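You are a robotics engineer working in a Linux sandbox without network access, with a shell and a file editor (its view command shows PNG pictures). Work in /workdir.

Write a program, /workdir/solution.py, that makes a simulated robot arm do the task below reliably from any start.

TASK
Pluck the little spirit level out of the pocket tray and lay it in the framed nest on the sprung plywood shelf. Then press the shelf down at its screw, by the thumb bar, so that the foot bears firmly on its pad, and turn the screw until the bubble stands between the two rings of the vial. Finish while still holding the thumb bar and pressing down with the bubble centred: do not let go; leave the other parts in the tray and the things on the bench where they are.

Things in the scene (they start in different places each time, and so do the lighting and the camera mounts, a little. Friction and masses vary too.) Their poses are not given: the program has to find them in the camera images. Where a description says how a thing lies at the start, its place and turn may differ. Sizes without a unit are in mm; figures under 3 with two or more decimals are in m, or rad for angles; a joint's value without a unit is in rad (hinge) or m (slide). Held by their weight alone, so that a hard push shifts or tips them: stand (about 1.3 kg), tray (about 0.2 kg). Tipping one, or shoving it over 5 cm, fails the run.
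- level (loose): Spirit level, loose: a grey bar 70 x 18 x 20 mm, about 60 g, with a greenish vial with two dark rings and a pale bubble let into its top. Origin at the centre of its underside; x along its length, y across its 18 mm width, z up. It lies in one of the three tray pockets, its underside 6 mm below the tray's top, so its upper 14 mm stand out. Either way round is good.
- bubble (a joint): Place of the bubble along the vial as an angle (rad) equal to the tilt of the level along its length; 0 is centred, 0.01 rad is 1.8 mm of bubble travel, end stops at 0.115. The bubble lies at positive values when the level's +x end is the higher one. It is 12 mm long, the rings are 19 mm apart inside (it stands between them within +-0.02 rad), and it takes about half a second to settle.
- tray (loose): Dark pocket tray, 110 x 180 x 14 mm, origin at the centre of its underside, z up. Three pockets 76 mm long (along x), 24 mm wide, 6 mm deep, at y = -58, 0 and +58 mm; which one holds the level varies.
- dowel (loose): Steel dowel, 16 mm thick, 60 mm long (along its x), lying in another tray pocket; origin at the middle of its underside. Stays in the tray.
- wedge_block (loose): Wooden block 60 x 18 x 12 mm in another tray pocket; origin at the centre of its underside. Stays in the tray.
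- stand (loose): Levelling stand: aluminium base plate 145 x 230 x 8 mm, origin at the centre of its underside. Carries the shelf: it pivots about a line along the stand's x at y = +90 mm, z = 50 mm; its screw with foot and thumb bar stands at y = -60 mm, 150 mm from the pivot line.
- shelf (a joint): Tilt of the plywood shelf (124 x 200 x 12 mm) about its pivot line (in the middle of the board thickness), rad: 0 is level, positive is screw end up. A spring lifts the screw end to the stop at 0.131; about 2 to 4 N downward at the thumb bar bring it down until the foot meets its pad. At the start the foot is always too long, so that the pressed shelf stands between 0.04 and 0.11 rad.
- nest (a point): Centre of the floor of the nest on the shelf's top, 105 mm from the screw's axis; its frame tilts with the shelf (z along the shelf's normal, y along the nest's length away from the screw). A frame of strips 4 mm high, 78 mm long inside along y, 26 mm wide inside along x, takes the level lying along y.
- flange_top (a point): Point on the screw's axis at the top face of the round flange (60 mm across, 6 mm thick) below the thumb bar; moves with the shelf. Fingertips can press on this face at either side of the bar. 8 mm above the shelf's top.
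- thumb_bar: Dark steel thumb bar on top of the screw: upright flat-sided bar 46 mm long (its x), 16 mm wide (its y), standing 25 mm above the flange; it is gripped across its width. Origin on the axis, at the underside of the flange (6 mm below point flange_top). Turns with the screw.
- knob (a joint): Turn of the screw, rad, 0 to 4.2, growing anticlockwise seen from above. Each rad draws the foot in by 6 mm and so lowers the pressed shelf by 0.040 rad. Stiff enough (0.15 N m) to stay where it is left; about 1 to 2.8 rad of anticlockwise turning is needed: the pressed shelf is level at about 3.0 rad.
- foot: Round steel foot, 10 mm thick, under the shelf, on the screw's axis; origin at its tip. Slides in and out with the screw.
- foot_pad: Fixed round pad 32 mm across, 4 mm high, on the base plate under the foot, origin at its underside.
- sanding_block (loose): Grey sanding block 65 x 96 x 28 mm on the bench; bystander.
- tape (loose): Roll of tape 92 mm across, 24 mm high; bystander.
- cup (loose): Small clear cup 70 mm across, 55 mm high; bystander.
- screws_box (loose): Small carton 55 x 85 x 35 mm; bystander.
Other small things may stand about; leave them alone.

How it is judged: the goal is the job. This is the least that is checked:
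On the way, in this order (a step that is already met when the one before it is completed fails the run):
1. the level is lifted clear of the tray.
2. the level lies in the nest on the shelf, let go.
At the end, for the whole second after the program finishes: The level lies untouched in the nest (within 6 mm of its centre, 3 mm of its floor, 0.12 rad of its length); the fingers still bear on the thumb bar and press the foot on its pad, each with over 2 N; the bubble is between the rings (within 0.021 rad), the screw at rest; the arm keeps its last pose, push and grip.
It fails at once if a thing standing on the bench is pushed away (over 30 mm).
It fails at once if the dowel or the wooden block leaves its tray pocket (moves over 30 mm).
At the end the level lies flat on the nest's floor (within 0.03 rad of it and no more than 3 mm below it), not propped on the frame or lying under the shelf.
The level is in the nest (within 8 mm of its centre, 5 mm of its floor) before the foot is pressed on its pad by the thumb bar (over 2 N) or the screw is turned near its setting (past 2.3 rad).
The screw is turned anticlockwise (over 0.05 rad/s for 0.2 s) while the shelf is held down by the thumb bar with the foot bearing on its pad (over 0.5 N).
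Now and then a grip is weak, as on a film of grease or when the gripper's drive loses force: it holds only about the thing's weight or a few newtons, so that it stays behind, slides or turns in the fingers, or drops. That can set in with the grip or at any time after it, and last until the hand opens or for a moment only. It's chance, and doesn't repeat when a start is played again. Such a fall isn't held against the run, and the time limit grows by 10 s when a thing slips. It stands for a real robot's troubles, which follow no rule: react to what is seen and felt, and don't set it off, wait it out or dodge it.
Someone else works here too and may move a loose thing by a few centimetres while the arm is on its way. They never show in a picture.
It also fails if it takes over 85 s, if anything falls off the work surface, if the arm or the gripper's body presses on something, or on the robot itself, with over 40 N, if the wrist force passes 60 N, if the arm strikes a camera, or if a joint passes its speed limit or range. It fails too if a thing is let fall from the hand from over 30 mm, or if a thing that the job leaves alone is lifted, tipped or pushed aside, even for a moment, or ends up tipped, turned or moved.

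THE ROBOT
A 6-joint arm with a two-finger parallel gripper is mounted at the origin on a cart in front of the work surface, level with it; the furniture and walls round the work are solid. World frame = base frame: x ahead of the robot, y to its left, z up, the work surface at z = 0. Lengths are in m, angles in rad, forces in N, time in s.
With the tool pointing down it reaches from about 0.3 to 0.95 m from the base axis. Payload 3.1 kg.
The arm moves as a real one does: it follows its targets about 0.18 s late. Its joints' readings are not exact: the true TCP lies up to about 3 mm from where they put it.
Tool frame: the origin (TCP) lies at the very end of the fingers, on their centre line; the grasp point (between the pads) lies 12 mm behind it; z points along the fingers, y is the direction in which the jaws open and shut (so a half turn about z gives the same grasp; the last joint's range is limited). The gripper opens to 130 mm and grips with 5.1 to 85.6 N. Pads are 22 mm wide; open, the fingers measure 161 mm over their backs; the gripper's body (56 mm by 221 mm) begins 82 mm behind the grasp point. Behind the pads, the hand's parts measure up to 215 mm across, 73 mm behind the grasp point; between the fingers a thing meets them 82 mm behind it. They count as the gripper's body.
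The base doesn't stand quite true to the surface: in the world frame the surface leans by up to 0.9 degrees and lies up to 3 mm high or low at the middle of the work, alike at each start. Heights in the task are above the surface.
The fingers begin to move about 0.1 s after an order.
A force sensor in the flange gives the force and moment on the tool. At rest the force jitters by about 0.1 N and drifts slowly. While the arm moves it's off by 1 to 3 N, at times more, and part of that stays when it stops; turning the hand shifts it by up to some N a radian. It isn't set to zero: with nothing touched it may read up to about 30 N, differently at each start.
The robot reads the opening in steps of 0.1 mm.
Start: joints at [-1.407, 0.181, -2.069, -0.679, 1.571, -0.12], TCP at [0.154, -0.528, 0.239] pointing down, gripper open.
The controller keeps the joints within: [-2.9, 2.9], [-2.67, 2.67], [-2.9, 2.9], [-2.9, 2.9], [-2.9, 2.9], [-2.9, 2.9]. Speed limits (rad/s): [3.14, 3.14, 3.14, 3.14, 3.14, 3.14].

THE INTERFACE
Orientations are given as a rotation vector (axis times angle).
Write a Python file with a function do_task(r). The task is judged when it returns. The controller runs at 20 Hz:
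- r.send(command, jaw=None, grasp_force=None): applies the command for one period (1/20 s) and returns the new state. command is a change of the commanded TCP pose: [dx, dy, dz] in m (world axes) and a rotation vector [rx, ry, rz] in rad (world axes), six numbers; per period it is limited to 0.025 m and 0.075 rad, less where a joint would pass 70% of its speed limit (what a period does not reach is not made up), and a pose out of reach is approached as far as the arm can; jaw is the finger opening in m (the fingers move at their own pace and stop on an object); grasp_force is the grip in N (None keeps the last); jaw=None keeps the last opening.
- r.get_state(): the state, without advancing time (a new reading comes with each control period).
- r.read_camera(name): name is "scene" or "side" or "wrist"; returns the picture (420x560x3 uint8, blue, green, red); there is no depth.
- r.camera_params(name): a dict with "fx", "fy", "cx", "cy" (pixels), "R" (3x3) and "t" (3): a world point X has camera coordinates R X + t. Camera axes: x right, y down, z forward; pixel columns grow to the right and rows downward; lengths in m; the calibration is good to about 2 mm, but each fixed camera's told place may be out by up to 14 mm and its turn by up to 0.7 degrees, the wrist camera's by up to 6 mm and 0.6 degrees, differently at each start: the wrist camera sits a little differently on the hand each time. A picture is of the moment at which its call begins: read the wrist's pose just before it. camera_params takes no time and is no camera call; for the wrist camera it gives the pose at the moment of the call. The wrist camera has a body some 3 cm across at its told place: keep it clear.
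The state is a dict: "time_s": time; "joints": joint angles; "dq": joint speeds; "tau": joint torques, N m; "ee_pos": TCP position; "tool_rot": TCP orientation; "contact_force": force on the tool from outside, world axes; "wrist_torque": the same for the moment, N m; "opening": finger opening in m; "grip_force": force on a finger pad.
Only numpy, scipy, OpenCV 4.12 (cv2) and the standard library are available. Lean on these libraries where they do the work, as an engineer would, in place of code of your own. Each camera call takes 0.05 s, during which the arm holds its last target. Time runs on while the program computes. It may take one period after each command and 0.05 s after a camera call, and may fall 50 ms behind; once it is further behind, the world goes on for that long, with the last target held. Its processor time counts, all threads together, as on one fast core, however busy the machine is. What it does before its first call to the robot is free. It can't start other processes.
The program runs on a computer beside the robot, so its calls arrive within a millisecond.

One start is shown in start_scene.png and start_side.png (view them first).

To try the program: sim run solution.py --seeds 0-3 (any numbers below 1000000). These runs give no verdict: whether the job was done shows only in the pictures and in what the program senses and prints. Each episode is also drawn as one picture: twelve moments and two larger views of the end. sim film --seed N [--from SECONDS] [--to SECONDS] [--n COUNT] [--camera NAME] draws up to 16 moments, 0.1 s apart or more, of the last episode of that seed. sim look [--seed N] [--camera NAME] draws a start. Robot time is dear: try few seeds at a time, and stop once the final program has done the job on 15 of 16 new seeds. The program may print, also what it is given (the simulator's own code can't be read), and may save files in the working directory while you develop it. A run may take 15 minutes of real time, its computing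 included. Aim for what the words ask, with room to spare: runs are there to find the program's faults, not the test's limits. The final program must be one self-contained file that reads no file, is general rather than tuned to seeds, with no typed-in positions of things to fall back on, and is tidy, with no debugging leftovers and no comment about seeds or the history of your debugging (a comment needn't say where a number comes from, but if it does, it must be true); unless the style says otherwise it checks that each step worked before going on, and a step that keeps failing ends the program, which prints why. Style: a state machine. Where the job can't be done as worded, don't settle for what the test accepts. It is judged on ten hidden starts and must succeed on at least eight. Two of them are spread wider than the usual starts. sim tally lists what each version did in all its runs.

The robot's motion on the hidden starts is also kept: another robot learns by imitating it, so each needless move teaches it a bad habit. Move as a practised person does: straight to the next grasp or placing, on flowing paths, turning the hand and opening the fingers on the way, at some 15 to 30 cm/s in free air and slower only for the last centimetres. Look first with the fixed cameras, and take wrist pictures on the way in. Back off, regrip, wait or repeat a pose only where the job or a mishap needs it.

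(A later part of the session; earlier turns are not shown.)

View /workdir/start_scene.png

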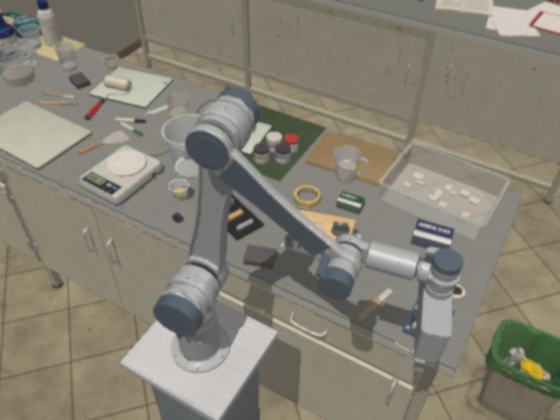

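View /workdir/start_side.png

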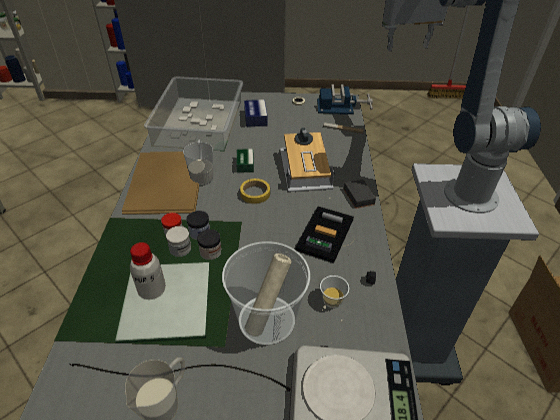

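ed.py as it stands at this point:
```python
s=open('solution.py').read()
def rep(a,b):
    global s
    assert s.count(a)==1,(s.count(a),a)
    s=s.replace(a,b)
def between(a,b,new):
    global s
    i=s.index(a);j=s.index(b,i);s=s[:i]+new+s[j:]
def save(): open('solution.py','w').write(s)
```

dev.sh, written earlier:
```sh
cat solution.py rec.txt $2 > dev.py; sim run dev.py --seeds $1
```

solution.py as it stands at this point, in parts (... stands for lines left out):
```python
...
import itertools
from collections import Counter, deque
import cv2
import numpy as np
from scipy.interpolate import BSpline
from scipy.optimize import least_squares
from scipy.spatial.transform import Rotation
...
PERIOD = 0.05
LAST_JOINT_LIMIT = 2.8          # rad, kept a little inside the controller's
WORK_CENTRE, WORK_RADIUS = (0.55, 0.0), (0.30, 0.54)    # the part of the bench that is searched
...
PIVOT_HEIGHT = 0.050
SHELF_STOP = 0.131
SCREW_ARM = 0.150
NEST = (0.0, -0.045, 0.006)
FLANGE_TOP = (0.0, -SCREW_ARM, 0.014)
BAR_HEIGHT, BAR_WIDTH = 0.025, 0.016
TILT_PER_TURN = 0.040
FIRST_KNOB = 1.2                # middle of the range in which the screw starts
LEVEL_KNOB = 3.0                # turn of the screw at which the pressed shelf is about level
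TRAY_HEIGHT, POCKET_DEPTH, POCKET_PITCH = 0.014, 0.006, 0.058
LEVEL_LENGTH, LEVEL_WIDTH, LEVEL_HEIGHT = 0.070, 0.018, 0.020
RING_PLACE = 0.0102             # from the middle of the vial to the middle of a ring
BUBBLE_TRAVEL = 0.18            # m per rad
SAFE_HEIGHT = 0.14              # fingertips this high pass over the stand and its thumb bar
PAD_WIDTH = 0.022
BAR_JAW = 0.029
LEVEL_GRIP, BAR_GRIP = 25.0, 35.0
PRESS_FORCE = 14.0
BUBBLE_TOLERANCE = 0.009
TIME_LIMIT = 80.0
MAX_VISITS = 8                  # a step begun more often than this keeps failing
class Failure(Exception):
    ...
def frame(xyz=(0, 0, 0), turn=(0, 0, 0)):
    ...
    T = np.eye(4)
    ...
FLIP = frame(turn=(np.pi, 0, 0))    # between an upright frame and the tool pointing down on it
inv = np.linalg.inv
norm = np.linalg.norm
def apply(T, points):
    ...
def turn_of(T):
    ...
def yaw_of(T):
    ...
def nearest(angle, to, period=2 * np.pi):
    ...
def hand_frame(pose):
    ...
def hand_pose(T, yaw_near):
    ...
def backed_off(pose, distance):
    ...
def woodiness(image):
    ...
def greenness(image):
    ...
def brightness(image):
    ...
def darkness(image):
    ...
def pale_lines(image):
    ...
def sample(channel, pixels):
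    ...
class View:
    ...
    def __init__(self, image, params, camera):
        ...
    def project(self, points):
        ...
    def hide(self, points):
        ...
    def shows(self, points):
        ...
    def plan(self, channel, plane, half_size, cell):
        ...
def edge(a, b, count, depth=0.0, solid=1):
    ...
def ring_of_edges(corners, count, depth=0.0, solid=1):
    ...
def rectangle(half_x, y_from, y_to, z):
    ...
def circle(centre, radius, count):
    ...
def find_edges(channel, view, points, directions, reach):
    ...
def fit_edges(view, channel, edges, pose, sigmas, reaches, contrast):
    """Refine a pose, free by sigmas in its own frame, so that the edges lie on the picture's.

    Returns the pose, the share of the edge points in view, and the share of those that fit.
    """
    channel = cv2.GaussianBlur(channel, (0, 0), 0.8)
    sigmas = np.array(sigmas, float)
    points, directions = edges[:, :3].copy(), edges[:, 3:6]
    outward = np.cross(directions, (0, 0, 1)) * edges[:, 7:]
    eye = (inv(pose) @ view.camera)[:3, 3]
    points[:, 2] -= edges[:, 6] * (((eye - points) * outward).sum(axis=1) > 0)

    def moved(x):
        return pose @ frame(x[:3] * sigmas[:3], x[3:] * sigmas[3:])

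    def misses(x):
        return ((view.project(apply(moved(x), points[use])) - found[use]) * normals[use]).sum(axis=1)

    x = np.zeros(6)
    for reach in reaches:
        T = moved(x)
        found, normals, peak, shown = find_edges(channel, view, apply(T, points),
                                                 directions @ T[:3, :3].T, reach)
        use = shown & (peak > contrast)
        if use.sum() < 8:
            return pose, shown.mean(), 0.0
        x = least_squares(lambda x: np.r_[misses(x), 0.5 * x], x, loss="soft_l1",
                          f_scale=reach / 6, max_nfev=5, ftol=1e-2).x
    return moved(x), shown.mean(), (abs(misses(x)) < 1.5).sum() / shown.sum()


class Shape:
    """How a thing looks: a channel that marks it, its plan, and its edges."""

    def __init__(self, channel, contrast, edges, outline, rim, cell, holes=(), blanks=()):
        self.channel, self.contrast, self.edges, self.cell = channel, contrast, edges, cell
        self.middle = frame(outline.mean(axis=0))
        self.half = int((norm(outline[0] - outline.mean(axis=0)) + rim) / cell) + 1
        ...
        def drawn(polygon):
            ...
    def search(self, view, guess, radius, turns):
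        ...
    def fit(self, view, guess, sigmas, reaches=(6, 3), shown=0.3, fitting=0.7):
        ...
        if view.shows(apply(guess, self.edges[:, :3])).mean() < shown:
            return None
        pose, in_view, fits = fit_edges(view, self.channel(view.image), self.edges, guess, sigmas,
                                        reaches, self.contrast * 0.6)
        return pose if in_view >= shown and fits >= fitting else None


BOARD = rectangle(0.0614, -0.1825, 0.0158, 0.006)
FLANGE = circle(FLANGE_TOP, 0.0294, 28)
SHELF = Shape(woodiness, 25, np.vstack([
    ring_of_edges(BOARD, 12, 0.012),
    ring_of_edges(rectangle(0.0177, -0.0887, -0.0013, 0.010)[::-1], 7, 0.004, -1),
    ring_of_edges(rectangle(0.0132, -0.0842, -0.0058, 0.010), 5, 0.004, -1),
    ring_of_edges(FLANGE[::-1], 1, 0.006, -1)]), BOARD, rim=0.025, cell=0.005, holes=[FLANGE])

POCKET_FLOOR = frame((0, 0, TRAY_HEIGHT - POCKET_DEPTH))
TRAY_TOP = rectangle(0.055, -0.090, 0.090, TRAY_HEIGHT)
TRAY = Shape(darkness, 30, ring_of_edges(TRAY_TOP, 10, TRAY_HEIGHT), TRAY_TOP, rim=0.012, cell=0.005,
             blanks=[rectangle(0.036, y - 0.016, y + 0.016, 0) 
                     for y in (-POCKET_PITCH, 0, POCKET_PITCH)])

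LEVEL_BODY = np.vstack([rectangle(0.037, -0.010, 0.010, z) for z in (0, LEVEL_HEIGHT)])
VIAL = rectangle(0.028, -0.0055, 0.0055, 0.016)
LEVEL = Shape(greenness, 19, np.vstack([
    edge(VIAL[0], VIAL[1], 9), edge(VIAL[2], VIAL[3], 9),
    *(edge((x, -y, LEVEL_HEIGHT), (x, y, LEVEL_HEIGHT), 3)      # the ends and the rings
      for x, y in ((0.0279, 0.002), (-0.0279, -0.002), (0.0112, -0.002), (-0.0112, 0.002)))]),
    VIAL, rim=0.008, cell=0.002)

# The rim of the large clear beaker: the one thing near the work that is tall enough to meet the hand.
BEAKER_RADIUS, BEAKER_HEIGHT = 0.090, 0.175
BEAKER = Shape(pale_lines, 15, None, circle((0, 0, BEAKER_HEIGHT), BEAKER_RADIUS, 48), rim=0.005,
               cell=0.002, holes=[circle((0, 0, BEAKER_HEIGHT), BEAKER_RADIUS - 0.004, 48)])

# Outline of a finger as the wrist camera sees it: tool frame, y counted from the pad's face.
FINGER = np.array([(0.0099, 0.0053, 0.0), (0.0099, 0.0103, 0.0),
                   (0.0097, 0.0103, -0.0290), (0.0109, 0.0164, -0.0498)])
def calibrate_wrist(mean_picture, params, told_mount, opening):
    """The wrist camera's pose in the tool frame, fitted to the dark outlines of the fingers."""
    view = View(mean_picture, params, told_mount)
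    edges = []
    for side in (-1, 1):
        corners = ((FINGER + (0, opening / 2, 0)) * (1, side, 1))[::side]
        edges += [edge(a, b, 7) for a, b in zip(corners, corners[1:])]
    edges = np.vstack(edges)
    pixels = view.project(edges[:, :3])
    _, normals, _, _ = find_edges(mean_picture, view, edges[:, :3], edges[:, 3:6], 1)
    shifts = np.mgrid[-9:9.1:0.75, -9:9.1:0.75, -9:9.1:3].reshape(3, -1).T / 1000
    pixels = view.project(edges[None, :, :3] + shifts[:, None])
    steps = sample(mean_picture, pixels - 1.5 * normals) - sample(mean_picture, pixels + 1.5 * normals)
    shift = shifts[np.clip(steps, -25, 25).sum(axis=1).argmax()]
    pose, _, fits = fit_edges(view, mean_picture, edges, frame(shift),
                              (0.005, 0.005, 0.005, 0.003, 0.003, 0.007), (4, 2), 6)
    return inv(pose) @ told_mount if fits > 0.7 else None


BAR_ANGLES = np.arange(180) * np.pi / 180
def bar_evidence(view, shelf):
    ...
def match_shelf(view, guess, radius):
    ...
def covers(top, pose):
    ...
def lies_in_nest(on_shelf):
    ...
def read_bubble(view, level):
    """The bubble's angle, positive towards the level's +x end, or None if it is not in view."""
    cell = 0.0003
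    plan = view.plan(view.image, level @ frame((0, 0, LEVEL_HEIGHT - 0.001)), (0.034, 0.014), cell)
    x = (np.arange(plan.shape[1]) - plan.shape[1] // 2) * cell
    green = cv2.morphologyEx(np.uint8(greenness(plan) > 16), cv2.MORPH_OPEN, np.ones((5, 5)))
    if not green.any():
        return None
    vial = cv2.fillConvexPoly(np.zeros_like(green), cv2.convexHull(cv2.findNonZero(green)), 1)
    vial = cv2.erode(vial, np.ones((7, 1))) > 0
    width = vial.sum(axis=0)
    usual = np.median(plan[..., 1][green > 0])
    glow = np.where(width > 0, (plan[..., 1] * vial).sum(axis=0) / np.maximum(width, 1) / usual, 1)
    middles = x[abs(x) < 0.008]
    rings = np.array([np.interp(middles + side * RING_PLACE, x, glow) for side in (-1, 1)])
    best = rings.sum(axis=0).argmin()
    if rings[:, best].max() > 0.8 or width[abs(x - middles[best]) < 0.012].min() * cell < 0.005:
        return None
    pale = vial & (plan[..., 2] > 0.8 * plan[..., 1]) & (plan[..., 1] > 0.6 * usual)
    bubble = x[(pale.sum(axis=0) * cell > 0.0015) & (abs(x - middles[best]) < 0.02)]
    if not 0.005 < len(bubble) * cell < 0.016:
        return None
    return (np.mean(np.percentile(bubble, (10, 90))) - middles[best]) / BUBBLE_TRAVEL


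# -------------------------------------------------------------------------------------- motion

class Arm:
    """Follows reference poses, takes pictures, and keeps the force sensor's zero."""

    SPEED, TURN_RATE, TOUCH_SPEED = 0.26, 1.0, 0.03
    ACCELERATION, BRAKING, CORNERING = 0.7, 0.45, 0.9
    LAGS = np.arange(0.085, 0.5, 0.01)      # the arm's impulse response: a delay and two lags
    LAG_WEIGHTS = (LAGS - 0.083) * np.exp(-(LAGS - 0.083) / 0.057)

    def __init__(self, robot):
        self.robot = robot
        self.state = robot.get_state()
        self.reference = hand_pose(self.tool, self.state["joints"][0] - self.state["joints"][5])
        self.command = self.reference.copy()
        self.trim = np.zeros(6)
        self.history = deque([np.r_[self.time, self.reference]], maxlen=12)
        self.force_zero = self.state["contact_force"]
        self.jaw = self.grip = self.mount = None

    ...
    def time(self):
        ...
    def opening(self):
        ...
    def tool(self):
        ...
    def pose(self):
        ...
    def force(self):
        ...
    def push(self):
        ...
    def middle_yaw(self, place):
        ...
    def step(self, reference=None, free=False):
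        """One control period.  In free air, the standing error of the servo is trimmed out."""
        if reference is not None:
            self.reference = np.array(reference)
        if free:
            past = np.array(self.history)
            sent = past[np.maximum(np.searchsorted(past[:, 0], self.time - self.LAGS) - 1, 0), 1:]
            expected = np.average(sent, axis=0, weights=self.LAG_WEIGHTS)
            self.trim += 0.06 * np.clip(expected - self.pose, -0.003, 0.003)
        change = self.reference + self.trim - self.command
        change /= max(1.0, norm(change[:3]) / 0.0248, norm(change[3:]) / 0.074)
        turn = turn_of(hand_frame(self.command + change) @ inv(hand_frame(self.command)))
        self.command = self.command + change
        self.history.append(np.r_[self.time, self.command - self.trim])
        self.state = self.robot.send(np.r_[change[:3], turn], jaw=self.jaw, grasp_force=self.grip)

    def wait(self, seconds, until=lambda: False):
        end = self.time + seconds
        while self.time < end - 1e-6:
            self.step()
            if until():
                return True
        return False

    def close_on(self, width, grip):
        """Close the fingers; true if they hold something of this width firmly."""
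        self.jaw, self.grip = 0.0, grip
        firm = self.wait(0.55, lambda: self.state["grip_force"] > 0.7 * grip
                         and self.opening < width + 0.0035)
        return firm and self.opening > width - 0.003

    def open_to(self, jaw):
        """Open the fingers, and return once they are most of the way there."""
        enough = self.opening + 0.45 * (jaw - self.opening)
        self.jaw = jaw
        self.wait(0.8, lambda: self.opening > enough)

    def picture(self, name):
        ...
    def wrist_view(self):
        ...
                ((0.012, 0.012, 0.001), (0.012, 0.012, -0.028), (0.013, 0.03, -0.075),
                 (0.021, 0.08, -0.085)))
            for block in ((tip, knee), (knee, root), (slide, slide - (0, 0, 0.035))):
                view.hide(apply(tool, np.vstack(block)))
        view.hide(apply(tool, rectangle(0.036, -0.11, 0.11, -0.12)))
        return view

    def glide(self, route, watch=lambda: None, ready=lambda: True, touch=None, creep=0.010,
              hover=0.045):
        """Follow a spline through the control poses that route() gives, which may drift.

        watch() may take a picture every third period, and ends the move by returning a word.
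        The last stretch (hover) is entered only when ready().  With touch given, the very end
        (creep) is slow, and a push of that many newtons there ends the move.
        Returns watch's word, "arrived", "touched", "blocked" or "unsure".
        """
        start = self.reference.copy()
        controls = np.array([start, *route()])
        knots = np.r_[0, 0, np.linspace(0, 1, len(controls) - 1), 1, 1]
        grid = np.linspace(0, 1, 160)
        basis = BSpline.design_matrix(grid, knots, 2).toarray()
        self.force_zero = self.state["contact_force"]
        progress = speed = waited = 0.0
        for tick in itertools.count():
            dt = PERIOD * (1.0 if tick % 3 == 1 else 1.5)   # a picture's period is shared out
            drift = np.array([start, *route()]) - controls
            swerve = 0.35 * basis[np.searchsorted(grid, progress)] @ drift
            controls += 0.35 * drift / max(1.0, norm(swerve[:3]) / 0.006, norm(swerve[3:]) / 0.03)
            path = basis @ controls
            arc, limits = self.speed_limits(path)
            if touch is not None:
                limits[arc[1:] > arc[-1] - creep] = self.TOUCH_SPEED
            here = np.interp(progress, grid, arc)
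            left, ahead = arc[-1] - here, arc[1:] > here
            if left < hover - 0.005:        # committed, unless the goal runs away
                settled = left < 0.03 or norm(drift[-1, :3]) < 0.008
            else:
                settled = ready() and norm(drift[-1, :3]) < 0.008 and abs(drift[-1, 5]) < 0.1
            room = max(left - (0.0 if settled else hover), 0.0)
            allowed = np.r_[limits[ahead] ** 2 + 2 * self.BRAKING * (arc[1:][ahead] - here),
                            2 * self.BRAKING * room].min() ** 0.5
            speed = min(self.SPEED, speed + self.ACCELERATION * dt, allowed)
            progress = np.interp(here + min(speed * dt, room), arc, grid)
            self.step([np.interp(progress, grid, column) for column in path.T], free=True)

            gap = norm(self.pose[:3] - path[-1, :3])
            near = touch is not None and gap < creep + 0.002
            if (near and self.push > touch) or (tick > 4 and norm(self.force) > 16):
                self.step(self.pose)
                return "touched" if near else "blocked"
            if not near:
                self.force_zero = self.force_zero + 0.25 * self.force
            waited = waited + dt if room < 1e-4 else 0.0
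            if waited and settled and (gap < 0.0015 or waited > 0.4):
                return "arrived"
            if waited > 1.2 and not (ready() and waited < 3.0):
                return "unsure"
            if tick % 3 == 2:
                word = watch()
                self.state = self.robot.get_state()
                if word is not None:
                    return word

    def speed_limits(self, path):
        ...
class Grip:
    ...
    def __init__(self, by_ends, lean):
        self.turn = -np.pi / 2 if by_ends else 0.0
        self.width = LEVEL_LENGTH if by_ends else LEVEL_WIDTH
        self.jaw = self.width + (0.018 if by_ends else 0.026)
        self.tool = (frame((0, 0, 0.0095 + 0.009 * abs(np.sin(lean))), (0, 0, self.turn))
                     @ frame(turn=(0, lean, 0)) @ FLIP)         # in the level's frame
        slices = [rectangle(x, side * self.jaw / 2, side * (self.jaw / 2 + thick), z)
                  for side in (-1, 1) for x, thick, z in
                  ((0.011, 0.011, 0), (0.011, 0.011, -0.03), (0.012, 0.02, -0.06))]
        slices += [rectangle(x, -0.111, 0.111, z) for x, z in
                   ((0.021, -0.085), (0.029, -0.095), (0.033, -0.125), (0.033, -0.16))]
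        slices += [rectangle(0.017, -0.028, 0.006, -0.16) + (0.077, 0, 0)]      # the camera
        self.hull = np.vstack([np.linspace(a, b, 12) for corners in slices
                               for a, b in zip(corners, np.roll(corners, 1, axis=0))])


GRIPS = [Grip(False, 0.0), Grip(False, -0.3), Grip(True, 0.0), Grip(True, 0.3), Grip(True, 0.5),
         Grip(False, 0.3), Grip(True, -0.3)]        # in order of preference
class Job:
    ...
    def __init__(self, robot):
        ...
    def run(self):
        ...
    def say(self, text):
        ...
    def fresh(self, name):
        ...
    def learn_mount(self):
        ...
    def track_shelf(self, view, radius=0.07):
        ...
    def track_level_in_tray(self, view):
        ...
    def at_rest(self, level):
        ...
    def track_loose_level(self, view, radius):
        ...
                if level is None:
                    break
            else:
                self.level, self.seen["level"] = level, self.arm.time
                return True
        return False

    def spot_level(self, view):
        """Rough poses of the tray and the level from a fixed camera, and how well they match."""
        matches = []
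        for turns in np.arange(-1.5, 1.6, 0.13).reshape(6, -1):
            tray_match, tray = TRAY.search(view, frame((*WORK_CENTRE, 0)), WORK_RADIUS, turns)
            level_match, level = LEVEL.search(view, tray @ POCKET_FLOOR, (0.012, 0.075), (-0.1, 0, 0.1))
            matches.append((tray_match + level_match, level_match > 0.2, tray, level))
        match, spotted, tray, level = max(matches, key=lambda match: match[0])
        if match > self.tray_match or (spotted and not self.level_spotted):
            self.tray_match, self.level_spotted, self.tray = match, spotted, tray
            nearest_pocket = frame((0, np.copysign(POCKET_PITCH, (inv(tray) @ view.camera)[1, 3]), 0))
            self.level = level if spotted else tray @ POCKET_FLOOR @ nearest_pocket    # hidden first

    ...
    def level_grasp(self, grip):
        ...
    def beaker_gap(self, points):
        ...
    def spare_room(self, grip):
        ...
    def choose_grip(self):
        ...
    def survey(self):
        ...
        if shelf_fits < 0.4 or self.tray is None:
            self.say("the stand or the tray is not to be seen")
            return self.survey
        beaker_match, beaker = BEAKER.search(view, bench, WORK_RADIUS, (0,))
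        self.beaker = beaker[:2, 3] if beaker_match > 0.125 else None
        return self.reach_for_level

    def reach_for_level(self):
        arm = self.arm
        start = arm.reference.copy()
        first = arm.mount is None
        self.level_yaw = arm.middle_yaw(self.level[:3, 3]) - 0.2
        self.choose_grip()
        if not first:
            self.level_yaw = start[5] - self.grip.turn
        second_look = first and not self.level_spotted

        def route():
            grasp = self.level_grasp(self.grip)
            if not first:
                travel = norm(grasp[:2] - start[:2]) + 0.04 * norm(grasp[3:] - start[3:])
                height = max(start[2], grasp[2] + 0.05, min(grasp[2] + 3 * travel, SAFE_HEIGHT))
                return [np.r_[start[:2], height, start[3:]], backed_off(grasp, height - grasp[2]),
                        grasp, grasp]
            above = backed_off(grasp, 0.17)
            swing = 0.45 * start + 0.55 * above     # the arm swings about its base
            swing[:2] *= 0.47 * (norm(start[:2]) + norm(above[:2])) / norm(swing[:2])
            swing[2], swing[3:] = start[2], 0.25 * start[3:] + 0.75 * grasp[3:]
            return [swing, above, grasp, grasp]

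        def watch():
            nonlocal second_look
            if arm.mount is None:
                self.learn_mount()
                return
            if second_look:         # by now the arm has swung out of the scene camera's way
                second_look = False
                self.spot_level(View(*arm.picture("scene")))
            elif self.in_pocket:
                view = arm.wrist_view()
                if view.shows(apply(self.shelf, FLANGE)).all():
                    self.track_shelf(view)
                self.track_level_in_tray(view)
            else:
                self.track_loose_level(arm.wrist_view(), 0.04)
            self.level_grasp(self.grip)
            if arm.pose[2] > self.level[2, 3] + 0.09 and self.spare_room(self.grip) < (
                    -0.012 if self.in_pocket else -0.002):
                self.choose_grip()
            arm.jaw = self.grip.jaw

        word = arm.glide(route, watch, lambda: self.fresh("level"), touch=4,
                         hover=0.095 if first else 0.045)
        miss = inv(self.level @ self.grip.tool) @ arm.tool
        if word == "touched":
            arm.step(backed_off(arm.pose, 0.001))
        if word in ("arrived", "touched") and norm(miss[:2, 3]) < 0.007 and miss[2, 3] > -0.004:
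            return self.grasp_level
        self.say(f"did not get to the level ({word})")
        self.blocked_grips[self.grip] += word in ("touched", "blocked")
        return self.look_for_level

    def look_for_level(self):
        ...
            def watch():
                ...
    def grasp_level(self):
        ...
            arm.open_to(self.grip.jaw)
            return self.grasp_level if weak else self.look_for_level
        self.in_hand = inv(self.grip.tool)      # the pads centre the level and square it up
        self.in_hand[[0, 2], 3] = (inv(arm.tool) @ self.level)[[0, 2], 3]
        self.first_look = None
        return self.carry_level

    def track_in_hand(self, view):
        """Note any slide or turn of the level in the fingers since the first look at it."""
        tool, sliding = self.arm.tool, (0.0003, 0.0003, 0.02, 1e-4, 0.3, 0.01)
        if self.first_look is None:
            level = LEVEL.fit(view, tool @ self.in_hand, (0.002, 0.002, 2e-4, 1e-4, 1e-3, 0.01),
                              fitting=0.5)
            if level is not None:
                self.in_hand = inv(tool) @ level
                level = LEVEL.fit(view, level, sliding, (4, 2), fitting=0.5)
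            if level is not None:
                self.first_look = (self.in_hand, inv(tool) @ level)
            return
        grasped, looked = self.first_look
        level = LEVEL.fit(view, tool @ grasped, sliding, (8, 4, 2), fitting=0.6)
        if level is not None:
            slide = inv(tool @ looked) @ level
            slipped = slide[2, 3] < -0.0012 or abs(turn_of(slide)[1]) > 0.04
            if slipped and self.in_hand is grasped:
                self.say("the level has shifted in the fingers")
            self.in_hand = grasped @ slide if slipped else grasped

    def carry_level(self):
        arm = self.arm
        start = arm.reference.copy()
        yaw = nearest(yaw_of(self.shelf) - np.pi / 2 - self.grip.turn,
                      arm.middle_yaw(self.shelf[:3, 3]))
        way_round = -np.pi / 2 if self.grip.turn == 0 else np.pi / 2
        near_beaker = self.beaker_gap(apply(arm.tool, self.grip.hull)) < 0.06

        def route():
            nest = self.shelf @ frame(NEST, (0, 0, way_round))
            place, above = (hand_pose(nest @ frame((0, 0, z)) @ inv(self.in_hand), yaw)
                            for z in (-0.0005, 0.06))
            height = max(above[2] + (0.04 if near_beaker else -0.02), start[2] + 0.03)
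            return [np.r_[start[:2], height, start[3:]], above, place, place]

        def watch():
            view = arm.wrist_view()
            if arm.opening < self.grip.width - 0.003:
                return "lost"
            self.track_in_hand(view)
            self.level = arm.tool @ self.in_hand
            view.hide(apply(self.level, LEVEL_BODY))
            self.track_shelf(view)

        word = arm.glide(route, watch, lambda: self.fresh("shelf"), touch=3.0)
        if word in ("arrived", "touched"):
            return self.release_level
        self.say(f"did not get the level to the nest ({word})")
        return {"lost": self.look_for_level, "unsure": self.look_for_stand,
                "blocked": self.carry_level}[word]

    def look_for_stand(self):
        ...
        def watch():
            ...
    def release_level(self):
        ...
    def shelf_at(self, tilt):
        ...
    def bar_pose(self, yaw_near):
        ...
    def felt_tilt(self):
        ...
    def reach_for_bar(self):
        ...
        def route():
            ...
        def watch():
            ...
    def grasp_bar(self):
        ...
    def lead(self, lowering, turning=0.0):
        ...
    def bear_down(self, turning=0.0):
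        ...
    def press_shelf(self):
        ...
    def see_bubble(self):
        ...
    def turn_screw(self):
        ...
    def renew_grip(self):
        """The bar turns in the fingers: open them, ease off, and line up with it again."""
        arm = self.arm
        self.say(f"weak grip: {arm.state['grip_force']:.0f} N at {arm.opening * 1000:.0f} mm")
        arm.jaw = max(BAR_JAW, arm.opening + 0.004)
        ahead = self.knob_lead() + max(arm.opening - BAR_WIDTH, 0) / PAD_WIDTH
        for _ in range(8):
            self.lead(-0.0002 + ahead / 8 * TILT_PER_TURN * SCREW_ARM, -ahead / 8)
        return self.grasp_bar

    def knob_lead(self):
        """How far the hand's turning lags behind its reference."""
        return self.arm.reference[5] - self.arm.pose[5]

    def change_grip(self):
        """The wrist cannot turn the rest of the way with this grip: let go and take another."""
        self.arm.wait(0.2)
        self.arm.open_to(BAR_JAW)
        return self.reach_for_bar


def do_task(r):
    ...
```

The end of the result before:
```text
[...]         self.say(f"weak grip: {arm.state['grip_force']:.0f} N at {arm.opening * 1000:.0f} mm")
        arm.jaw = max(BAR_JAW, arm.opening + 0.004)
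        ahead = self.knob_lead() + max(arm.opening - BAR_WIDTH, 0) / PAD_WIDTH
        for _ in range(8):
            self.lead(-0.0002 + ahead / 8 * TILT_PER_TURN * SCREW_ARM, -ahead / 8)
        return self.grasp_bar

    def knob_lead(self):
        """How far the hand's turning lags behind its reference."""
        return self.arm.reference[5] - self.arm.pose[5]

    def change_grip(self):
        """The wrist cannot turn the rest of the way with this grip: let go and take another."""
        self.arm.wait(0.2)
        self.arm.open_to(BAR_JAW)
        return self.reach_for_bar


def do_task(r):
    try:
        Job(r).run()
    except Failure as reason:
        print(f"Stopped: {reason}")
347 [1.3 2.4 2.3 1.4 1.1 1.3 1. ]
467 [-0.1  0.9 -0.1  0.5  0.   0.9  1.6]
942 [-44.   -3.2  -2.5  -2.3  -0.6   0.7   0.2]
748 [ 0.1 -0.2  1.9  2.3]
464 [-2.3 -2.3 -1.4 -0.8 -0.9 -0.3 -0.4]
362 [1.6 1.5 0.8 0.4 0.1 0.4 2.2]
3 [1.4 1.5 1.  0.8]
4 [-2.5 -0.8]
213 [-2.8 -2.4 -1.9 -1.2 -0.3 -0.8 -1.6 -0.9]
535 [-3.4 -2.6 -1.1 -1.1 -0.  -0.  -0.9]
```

```bash
cd /workdir; python3 - <<'E'
from ed import *
import ed,re
rep("self.jaw = self.grip = self.mount = None","self.jaw = self.grasp_force = None\n        self.mount = None                   # the wrist camera's true pose in the tool frame")
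rep("        self.state = self.robot.send(np.r_[change[:3], turn], jaw=self.jaw, grasp_force=self.grip)","        self.state = self.robot.send(np.r_[change[:3], turn], jaw=self.jaw,\n                                     grasp_force=self.grasp_force)")
rep("def close_on(self, width, grip):","def close_on(self, width, force):")
rep("self.jaw, self.grip = 0.0, grip","self.jaw, self.grasp_force = 0.0, force")
rep("> 0.7 * grip\n","> 0.7 * force\n")
rep("and return once they are most of the way there.","and return once they are about half way there.")
rep("(0.018 if by_ends else 0.026)","(0.018 if by_ends else 0.022)")
rep("ahead = self.knob_lead() + max(arm.opening - BAR_WIDTH, 0) / PAD_WIDTH","ahead = arm.reference[5] - arm.pose[5] + max(arm.opening - BAR_WIDTH, 0) / PAD_WIDTH")
between("    def knob_lead","    def change_grip","")
i=ed.s.index("    def track_in_hand");j=ed.s.index("    def carry_level");blk=ed.s[i:j];ed.s=ed.s[:i]+ed.s[j:]
rep("    def spot_level",blk+"    def spot_level")
rep("BOARD = rectangle","# Outlines as they show in the pictures: the board, the nest's frame outside and in, the flange.\nBOARD = rectangle")
rep("# The rim of the large clear beaker: the one thing near the work that is tall enough to meet the hand.","# The rim of the large clear beaker, which is tall enough to meet the gripper's body.")
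rep('''TRAY = Shape(darkness, 30, ring_of_edges(TRAY_TOP, 10, TRAY_HEIGHT), TRAY_TOP, rim=0.012, cell=0.005,
             blanks=[rectangle(0.036, y - 0.016, y + 0.016, 0) 
                     for y in (-POCKET_PITCH, 0, POCKET_PITCH)])''','''TRAY = Shape(darkness, 30, ring_of_edges(TRAY_TOP, 10, TRAY_HEIGHT), TRAY_TOP,
             rim=0.012, cell=0.005, blanks=[rectangle(0.036, y - 0.016, y + 0.016, 0)
                                            for y in (-POCKET_PITCH, 0, POCKET_PITCH)])''')
rep('''    steps = sample(mean_picture, pixels - 1.5 * normals) - sample(mean_picture, pixels + 1.5 * normals)
    shift = shifts[np.clip(steps, -25, 25)''','''    outside, inside = (sample(mean_picture, pixels + step * normals) for step in (-1.5, 1.5))
    shift = shifts[np.clip(outside - inside, -25, 25)''')
rep("touch=None, creep=0.010,\n              hover=0.045):","touch=None, hover=0.045):")
rep("With touch given, the very end\n        (creep) is slow,","With touch given, the very end\n        is slow,")
ed.s=ed.s.replace("arc[-1] - creep]","arc[-1] - self.TOUCH_STRETCH]").replace("gap < creep + 0.002","gap < self.TOUCH_STRETCH + 0.002")
rep("    SPEED, TURN_RATE, TOUCH_SPEED = 0.26, 1.0, 0.03\n","    SPEED, TURN_RATE = 0.26, 1.0\n    TOUCH_SPEED, TOUCH_STRETCH = 0.03, 0.010\n")
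rep('''    """How a thing looks: a channel that marks it, its plan, and its edges."""''','''    """How a thing looks: a channel that marks it, its edges, and its plan.

    The plan is marked within the outline, unmarked in the holes and in a rim around it, and
    ignored in the blanks.
    """''')
rep("    def reach_for_level(self):\n","    def reach_for_level(self):\n        \"\"\"Bring the open fingers round the level, tracking it on the way in.\"\"\"\n")
rep("    def carry_level(self):\n","    def carry_level(self):\n        \"\"\"Lift the level and lower it into the nest, watching both it and the shelf.\"\"\"\n")
ed.s=re.sub(r' +\n','\n',ed.s)
save()
E
awk 'length>100{print FILENAME": "FNR": "length}' solution.py; python3 -m pyflakes solution.py 2>&1 | head; sed -n '/^class Grip/,/^    def look_for_level/p' solution.py
cat > h3.txt <<'E'
def HOOK(q,job):
    st=dict(a=0)
    def hook(c,jaw,f):
        if not st['a'] and job.arm.time>3.3:
            st['a']=1;M=frame((0.03,-0.03,0))@job.tray@frame(turn=(0,0,.25))@inv(job.tray);job.tray=M@job.tray;job.level=M@job.level
        return c,jaw,f
    q.hook=hook
    og=job.grasp_level
    def grasp_level():
        job.shelf=frame((0.11,0.05,0))@job.shelf;return og()
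    job.grasp_level=grasp_level
    orun=job.run
    def run():
        orun()
        for i in range(4): job.arm.wait(.25);print(job.arm.push,job.arm.state['grip_force'],job.see_bubble())
    job.run=run
E
bash dev.sh 12 h3.txt
```

```text
solution.py: 225: 101
solution.py: 262: 102
solution.py: 272: 102
solution.py: 672: 101
solution.py: 687: 108
solution.py: 701: 101
solution.py: 739: 104
solution.py: 744: 102
solution.py: 745: 101
solution.py: 792: 101
solution.py: 882: 101
solution.py: 953: 102
solution.py: 974: 101
class Grip:
    """A way to hold the level: across its width or its ends, leaning about the jaws' axis."""

    def __init__(self, by_ends, lean):
        self.turn = -np.pi / 2 if by_ends else 0.0
        self.width = LEVEL_LENGTH if by_ends else LEVEL_WIDTH
        self.jaw = self.width + (0.018 if by_ends else 0.022)
        self.tool = (frame((0, 0, 0.0095 + 0.009 * abs(np.sin(lean))), (0, 0, self.turn))
                     @ frame(turn=(0, lean, 0)) @ FLIP)         # in the level's frame
        slices = [rectangle(x, side * self.jaw / 2, side * (self.jaw / 2 + thick), z)
                  for side in (-1, 1) for x, thick, z in
                  ((0.011, 0.011, 0), (0.011, 0.011, -0.03), (0.012, 0.02, -0.06))]
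        slices += [rectangle(x, -0.111, 0.111, z) for x, z in
                   ((0.021, -0.085), (0.029, -0.095), (0.033, -0.125), (0.033, -0.16))]
        slices += [rectangle(0.017, -0.028, 0.006, -0.16) + (0.077, 0, 0)]      # the camera
        self.hull = np.vstack([np.linspace(a, b, 12) for corners in slices
                               for a, b in zip(corners, np.roll(corners, 1, axis=0))])


GRIPS = [Grip(False, 0.0), Grip(False, -0.3), Grip(True, 0.0), Grip(True, 0.3), Grip(True, 0.5),
         Grip(False, 0.3), Grip(True, -0.3)]        # in order of preference


# ------------------------------------------------------------------------------------- the job

class Job:
    """Each state is a method that does one step, checks it, and returns the next state."""

    def __init__(self, robot):
        self.arm = Arm(robot)
        self.shelf = self.tray = self.level = None      # world poses; the shelf's is at its stop
        self.in_hand = self.on_shelf = None             # the level's pose in those frames
        self.beaker = self.level_yaw = self.first_look = None
        self.tray_match = 0.0
        self.in_pocket, self.level_spotted = True, False
        self.grip, self.blocked_grips = GRIPS[0], Counter()
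        self.seen = {"shelf": -np.inf, "level": -np.inf}
        self.finger_pictures = []
        self.bar_votes = 0.01 * np.cos(2 * (BAR_ANGLES - FIRST_KNOB))
        self.knob = self.tilt = None                    # the screw and shelf as the hand leads them
        self.reversed_grip = False

    def run(self):
        state, visits = self.survey, Counter()
        while state is not None:
            name = state.__name__
            visits[name] += 1
            if visits[name] > MAX_VISITS:
                raise Failure(f"step {name} keeps failing")
            if self.arm.time > TIME_LIMIT:
                raise Failure(f"out of time at step {name}")
            self.say(name)
            state = state()

    def say(self, text):
        print(f"{self.arm.time:5.2f} s  {text}")

    # ---- keeping track of things

    def fresh(self, name):
        return self.arm.time - self.seen[name] < 0.7

    def learn_mount(self):
        """Average pictures taken on the move: the scene blurs and the fingers stay sharp."""
        image, params, told = self.arm.picture("wrist")
        self.finger_pictures.append(brightness(image))
        if len(self.finger_pictures) >= 9:
            self.arm.mount = calibrate_wrist(np.mean(self.finger_pictures[2:], axis=0), params,
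                                             inv(self.arm.tool) @ told, self.arm.opening)
        if self.arm.mount is None and len(self.finger_pictures) > 20:
            raise Failure("the fingers cannot be made out in the wrist picture")

    def track_shelf(self, view, radius=0.07):
        shelf = SHELF.fit(view, self.shelf, (0.01, 0.01, 0.002, 0.002, 0.002, 0.05))
        if shelf is None and view.shows(apply(self.shelf, BOARD)).any():
            shelf = SHELF.fit(view, match_shelf(view, self.shelf, radius),
                              (0.01, 0.01, 0.004, 0.004, 0.004, 0.05), (10, 5, 3))
        if shelf is not None:
            self.shelf, self.seen["shelf"] = shelf, self.arm.time
            self.bar_votes += bar_evidence(view, shelf)

    def track_level_in_tray(self, view):
        """The tray's outline gives the level's height, and the vial its place and turn."""
        sigmas = (0.01, 0.01, 0.004, 0.002, 0.002, 0.05)
        tray = TRAY.fit(view, self.tray, sigmas, shown=0.45)
        if tray is None and view.shows(apply(self.tray, TRAY_TOP)).any():
            _, guess = TRAY.search(view, self.tray, 0.08, np.arange(-1.5, 1.6, 0.1))
            tray = TRAY.fit(view, guess, sigmas, (10, 5, 3), shown=0.45)
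        if tray is not None:
            self.level = tray @ inv(self.tray) @ self.level
            self.tray = tray
            _, guess = LEVEL.search(view, self.tray @ POCKET_FLOOR, (0.008, 0.066), (-0.06, 0, 0.06))
        else:
            guess = self.level
        level = LEVEL.fit(view, guess, (0.005, 0.005, 0.0003, 1e-4, 1e-4, 0.05), (5, 3), shown=0.6)
        if level is not None:
            self.level, self.seen["level"] = level, self.arm.time

    def at_rest(self, level):
        """A roughly measured level, set down on what lies below it: shelf, tray or bench."""
        on_shelf, on_tray = inv(self.shelf) @ level, inv(self.tray) @ level
        if covers(BOARD, on_shelf):
            off = abs(on_shelf[:2, 3] - NEST[:2])
            on_frame = (off < (0.03, 0.08)).all() and not lies_in_nest(on_shelf)
            body, local, height = self.shelf, on_shelf, NEST[2] + 0.002 * on_frame
        elif covers(TRAY_TOP, on_tray):
            in_pocket = (abs(on_tray[0, 3]) < 0.005 and abs(nearest(on_tray[1, 3], 0, POCKET_PITCH)) < 0.005
                         and abs(nearest(yaw_of(on_tray), 0, np.pi)) < 0.12)
            body, local, height = self.tray, on_tray, TRAY_HEIGHT - POCKET_DEPTH * in_pocket
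        else:
            body, local, height = self.tray, on_tray, 0.0
        if local[2, 3] > height + 0.011:        # it lies on top of something else
            height = local[2, 3]
        return body @ frame((*local[:2, 3], height), (0, 0, yaw_of(local)))

    def track_loose_level(self, view, radius):
        """Find the level, vial up, wherever it has come to lie."""
        last = self.level[:3, 3]
        planes = [self.level] if self.fresh("level") else [
            body @ frame((*apply(inv(body), last)[:2], 0.005)) for body in (self.tray, self.shelf)]
        matches = [LEVEL.search(view, plane, radius, np.arange(-1.5, 1.6, 0.12)) for plane in planes]
        for _, level in sorted(matches, key=lambda match: -match[0]):
            for height_sigma, reaches in ((0.02, (6, 4, 2)), (0.0003, (5, 3)), (0.0003, (3,))):
                level = LEVEL.fit(view, level if height_sigma > 0.01 else self.at_rest(level),
                                  (0.01, 0.01, height_sigma, 1e-4, 0.003, 0.1), reaches, shown=0.7)
                if level is None:
                    break
            else:
                self.level, self.seen["level"] = level, self.arm.time
                return True
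        return False

    def track_in_hand(self, view):
        """Note any slide or turn of the level in the fingers since the first look at it."""
        tool, sliding = self.arm.tool, (0.0003, 0.0003, 0.02, 1e-4, 0.3, 0.01)
        if self.first_look is None:
            level = LEVEL.fit(view, tool @ self.in_hand, (0.002, 0.002, 2e-4, 1e-4, 1e-3, 0.01),
                              fitting=0.5)
            if level is not None:
                self.in_hand = inv(tool) @ level
                level = LEVEL.fit(view, level, sliding, (4, 2), fitting=0.5)
            if level is not None:
                self.first_look = (self.in_hand, inv(tool) @ level)
            return
        grasped, looked = self.first_look
        level = LEVEL.fit(view, tool @ grasped, sliding, (8, 4, 2), fitting=0.6)
        if level is not None:
            slide = inv(tool @ looked) @ level
            slipped = slide[2, 3] < -0.0012 or abs(turn_of(slide)[1]) > 0.04
            if slipped and self.in_hand is grasped:
                self.say("the level has shifted in the fingers")
            self.in_hand = grasped @ slide if slipped else grasped

    def spot_level(self, view):
        """Rough poses of the tray and the level from a fixed camera, and how well they match."""
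        matches = []
        for turns in np.arange(-1.5, 1.6, 0.13).reshape(6, -1):
            tray_match, tray = TRAY.search(view, frame((*WORK_CENTRE, 0)), WORK_RADIUS, turns)
            level_match, level = LEVEL.search(view, tray @ POCKET_FLOOR, (0.012, 0.075), (-0.1, 0, 0.1))
            matches.append((tray_match + level_match, level_match > 0.2, tray, level))
        match, spotted, tray, level = max(matches, key=lambda match: match[0])
        if match > self.tray_match or (spotted and not self.level_spotted):
            self.tray_match, self.level_spotted, self.tray = match, spotted, tray
            nearest_pocket = frame((0, np.copysign(POCKET_PITCH, (inv(tray) @ view.camera)[1, 3]), 0))
            self.level = level if spotted else tray @ POCKET_FLOOR @ nearest_pocket    # hidden first

    # ---- choosing a grip

    def level_grasp(self, grip):
        """The hand's pose for a grip, with the level taken the way round that suits the wrist."""
        middle = self.arm.middle_yaw(self.level[:3, 3])
        yaw = yaw_of(self.level)
        self.level_yaw = nearest(yaw, self.level_yaw, np.pi)
        if abs(self.level_yaw + grip.turn - middle) > LAST_JOINT_LIMIT - 0.2:
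            self.level_yaw = nearest(yaw, middle - grip.turn, np.pi)
        self.level = self.level @ frame(turn=(0, 0, np.pi * round((self.level_yaw - yaw) / np.pi)))
        return hand_pose(self.level @ grip.tool, self.level_yaw + grip.turn)

    def beaker_gap(self, points):
        low = points[points[:, 2] < BEAKER_HEIGHT + 0.015]
        if self.beaker is None:
            return np.inf
        return norm(low[:, :2] - self.beaker, axis=1).min(initial=np.inf) - BEAKER_RADIUS

    def spare_room(self, grip):
        """How far a grip keeps the hand from the beaker, stand and tray, beyond their margins."""
        points = apply(self.level @ grip.tool, grip.hull)
        x, y, z = apply(inv(self.shelf), points).T
        board = np.max([abs(x) - 0.073, y - 0.025, -0.205 - y, z - BOARD[0, 2]], axis=0)
        knob = np.maximum(np.hypot(x, y + SCREW_ARM) - 0.03, z - FLANGE_TOP[2] - BAR_HEIGHT)
        tray = (abs(apply(inv(self.tray), points)) - TRAY_TOP[2]).max(axis=1)
        return min(self.beaker_gap(points) - 0.028, board.min() - 0.003, knob.min() - 0.003,
                   tray.min() - 0.001)

    def choose_grip(self):
        """Take the first grip that has room and has not been blocked, or else the best."""
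        self.level_grasp(GRIPS[0])
        self.grip = max(GRIPS, key=lambda grip: min(self.spare_room(grip), 0.0)
                        - 0.01 * self.blocked_grips[grip])

    # ---- states: the level

    def survey(self):
        """Rough places from the side camera."""
        view = View(*self.arm.picture("side"))
        bench = frame((*WORK_CENTRE, 0))
        raised = frame((0, 0, PIVOT_HEIGHT + SHELF_STOP * SCREW_ARM / 2))
        _, flat = SHELF.search(view, bench @ raised, WORK_RADIUS, np.arange(0, 2 * np.pi, 0.2))
        fits = []
        for way in (0, np.pi):
            guess = flat @ SHELF.middle @ frame(turn=(0, 0, way)) @ inv(SHELF.middle) @ inv(raised)
            guess = match_shelf(view, guess @ frame((0, 0, PIVOT_HEIGHT), (-SHELF_STOP, 0, 0)), 0.05)
            fits.append(fit_edges(view, woodiness(view.image), SHELF.edges, guess,
                                  (0.01, 0.01, 1e-4, 1e-4, 1e-4, 0.1), (4, 3), 15))
        self.shelf, _, shelf_fits = max(fits, key=lambda fit: fit[2])
        self.spot_level(view)
        if shelf_fits < 0.4 or self.tray is None:
            self.say("the stand or the tray is not to be seen")
            return self.survey
        beaker_match, beaker = BEAKER.search(view, bench, WORK_RADIUS, (0,))
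        self.beaker = beaker[:2, 3] if beaker_match > 0.125 else None
        return self.reach_for_level

    def reach_for_level(self):
        """Bring the open fingers round the level, tracking it on the way in."""
        arm = self.arm
        start = arm.reference.copy()
        first = arm.mount is None
        self.level_yaw = arm.middle_yaw(self.level[:3, 3]) - 0.2
        self.choose_grip()
        if not first:
            self.level_yaw = start[5] - self.grip.turn
        second_look = first and not self.level_spotted

        def route():
            grasp = self.level_grasp(self.grip)
            if not first:
                travel = norm(grasp[:2] - start[:2]) + 0.04 * norm(grasp[3:] - start[3:])
                height = max(start[2], grasp[2] + 0.05, min(grasp[2] + 3 * travel, SAFE_HEIGHT))
                return [np.r_[start[:2], height, start[3:]], backed_off(grasp, height - grasp[2]),
                        grasp, grasp]
            above = backed_off(grasp, 0.17)
            swing = 0.45 * start + 0.55 * above     # the arm swings about its base
            swing[:2] *= 0.47 * (norm(start[:2]) + norm(above[:2])) / norm(swing[:2])
            swing[2], swing[3:] = start[2], 0.25 * start[3:] + 0.75 * grasp[3:]
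            return [swing, above, grasp, grasp]

        def watch():
            nonlocal second_look
            if arm.mount is None:
                self.learn_mount()
                return
            if second_look:         # by now the arm has swung out of the scene camera's way
                second_look = False
                self.spot_level(View(*arm.picture("scene")))
            elif self.in_pocket:
                view = arm.wrist_view()
                if view.shows(apply(self.shelf, FLANGE)).all():
                    self.track_shelf(view)
                self.track_level_in_tray(view)
            else:
                self.track_loose_level(arm.wrist_view(), 0.04)
            self.level_grasp(self.grip)
            if arm.pose[2] > self.level[2, 3] + 0.09 and self.spare_room(self.grip) < (
                    -0.012 if self.in_pocket else -0.002):
                self.choose_grip()
            arm.jaw = self.grip.jaw

        word = arm.glide(route, watch, lambda: self.fresh("level"), touch=4,
                         hover=0.095 if first else 0.045)
        miss = inv(self.level @ self.grip.tool) @ arm.tool
        if word == "touched":
            arm.step(backed_off(arm.pose, 0.001))
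        if word in ("arrived", "touched") and norm(miss[:2, 3]) < 0.007 and miss[2, 3] > -0.004:
            return self.grasp_level
        self.say(f"did not get to the level ({word})")
        self.blocked_grips[self.grip] += word in ("touched", "blocked")
        return self.look_for_level

    def look_for_level(self):
seed 12: ran (17.87 s, 0.12 s of it while the program computed)
  peaks (forces smoothed over 0.04 s; joint_speed as a share of its limit): {'wrist_N': 15.89, 'joint_speed': 0.29}
  printed:
     0.00 s  survey
     0.00 s  reach_for_level
     4.88 s  grasp_level
     5.12 s  carry_level
     9.07 s  release_level
     9.28 s  reach_for_bar
     9.43 s  the level lies +0.7, -0.2 mm from the nest's centre
    10.97 s  grasp_bar
    11.18 s  press_shelf
    12.78 s  turn_screw
    15.47 s  done: bubble seen at -0.002 rad, pressing with 14 N
    14.093154574431255 34.927960843971704 -0.0016666666666666663
    13.895819322725208 34.92736524622224 -0.0016666666666666663
    14.018111532697315 34.92648002789544 -0.0016666666666666663
    13.90536775291219 34.92605643577342 -0.0016666666666666663
    saved 579
seed 12 drawn, picture: /workdir/pics/film_22_12.png
1 run
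```

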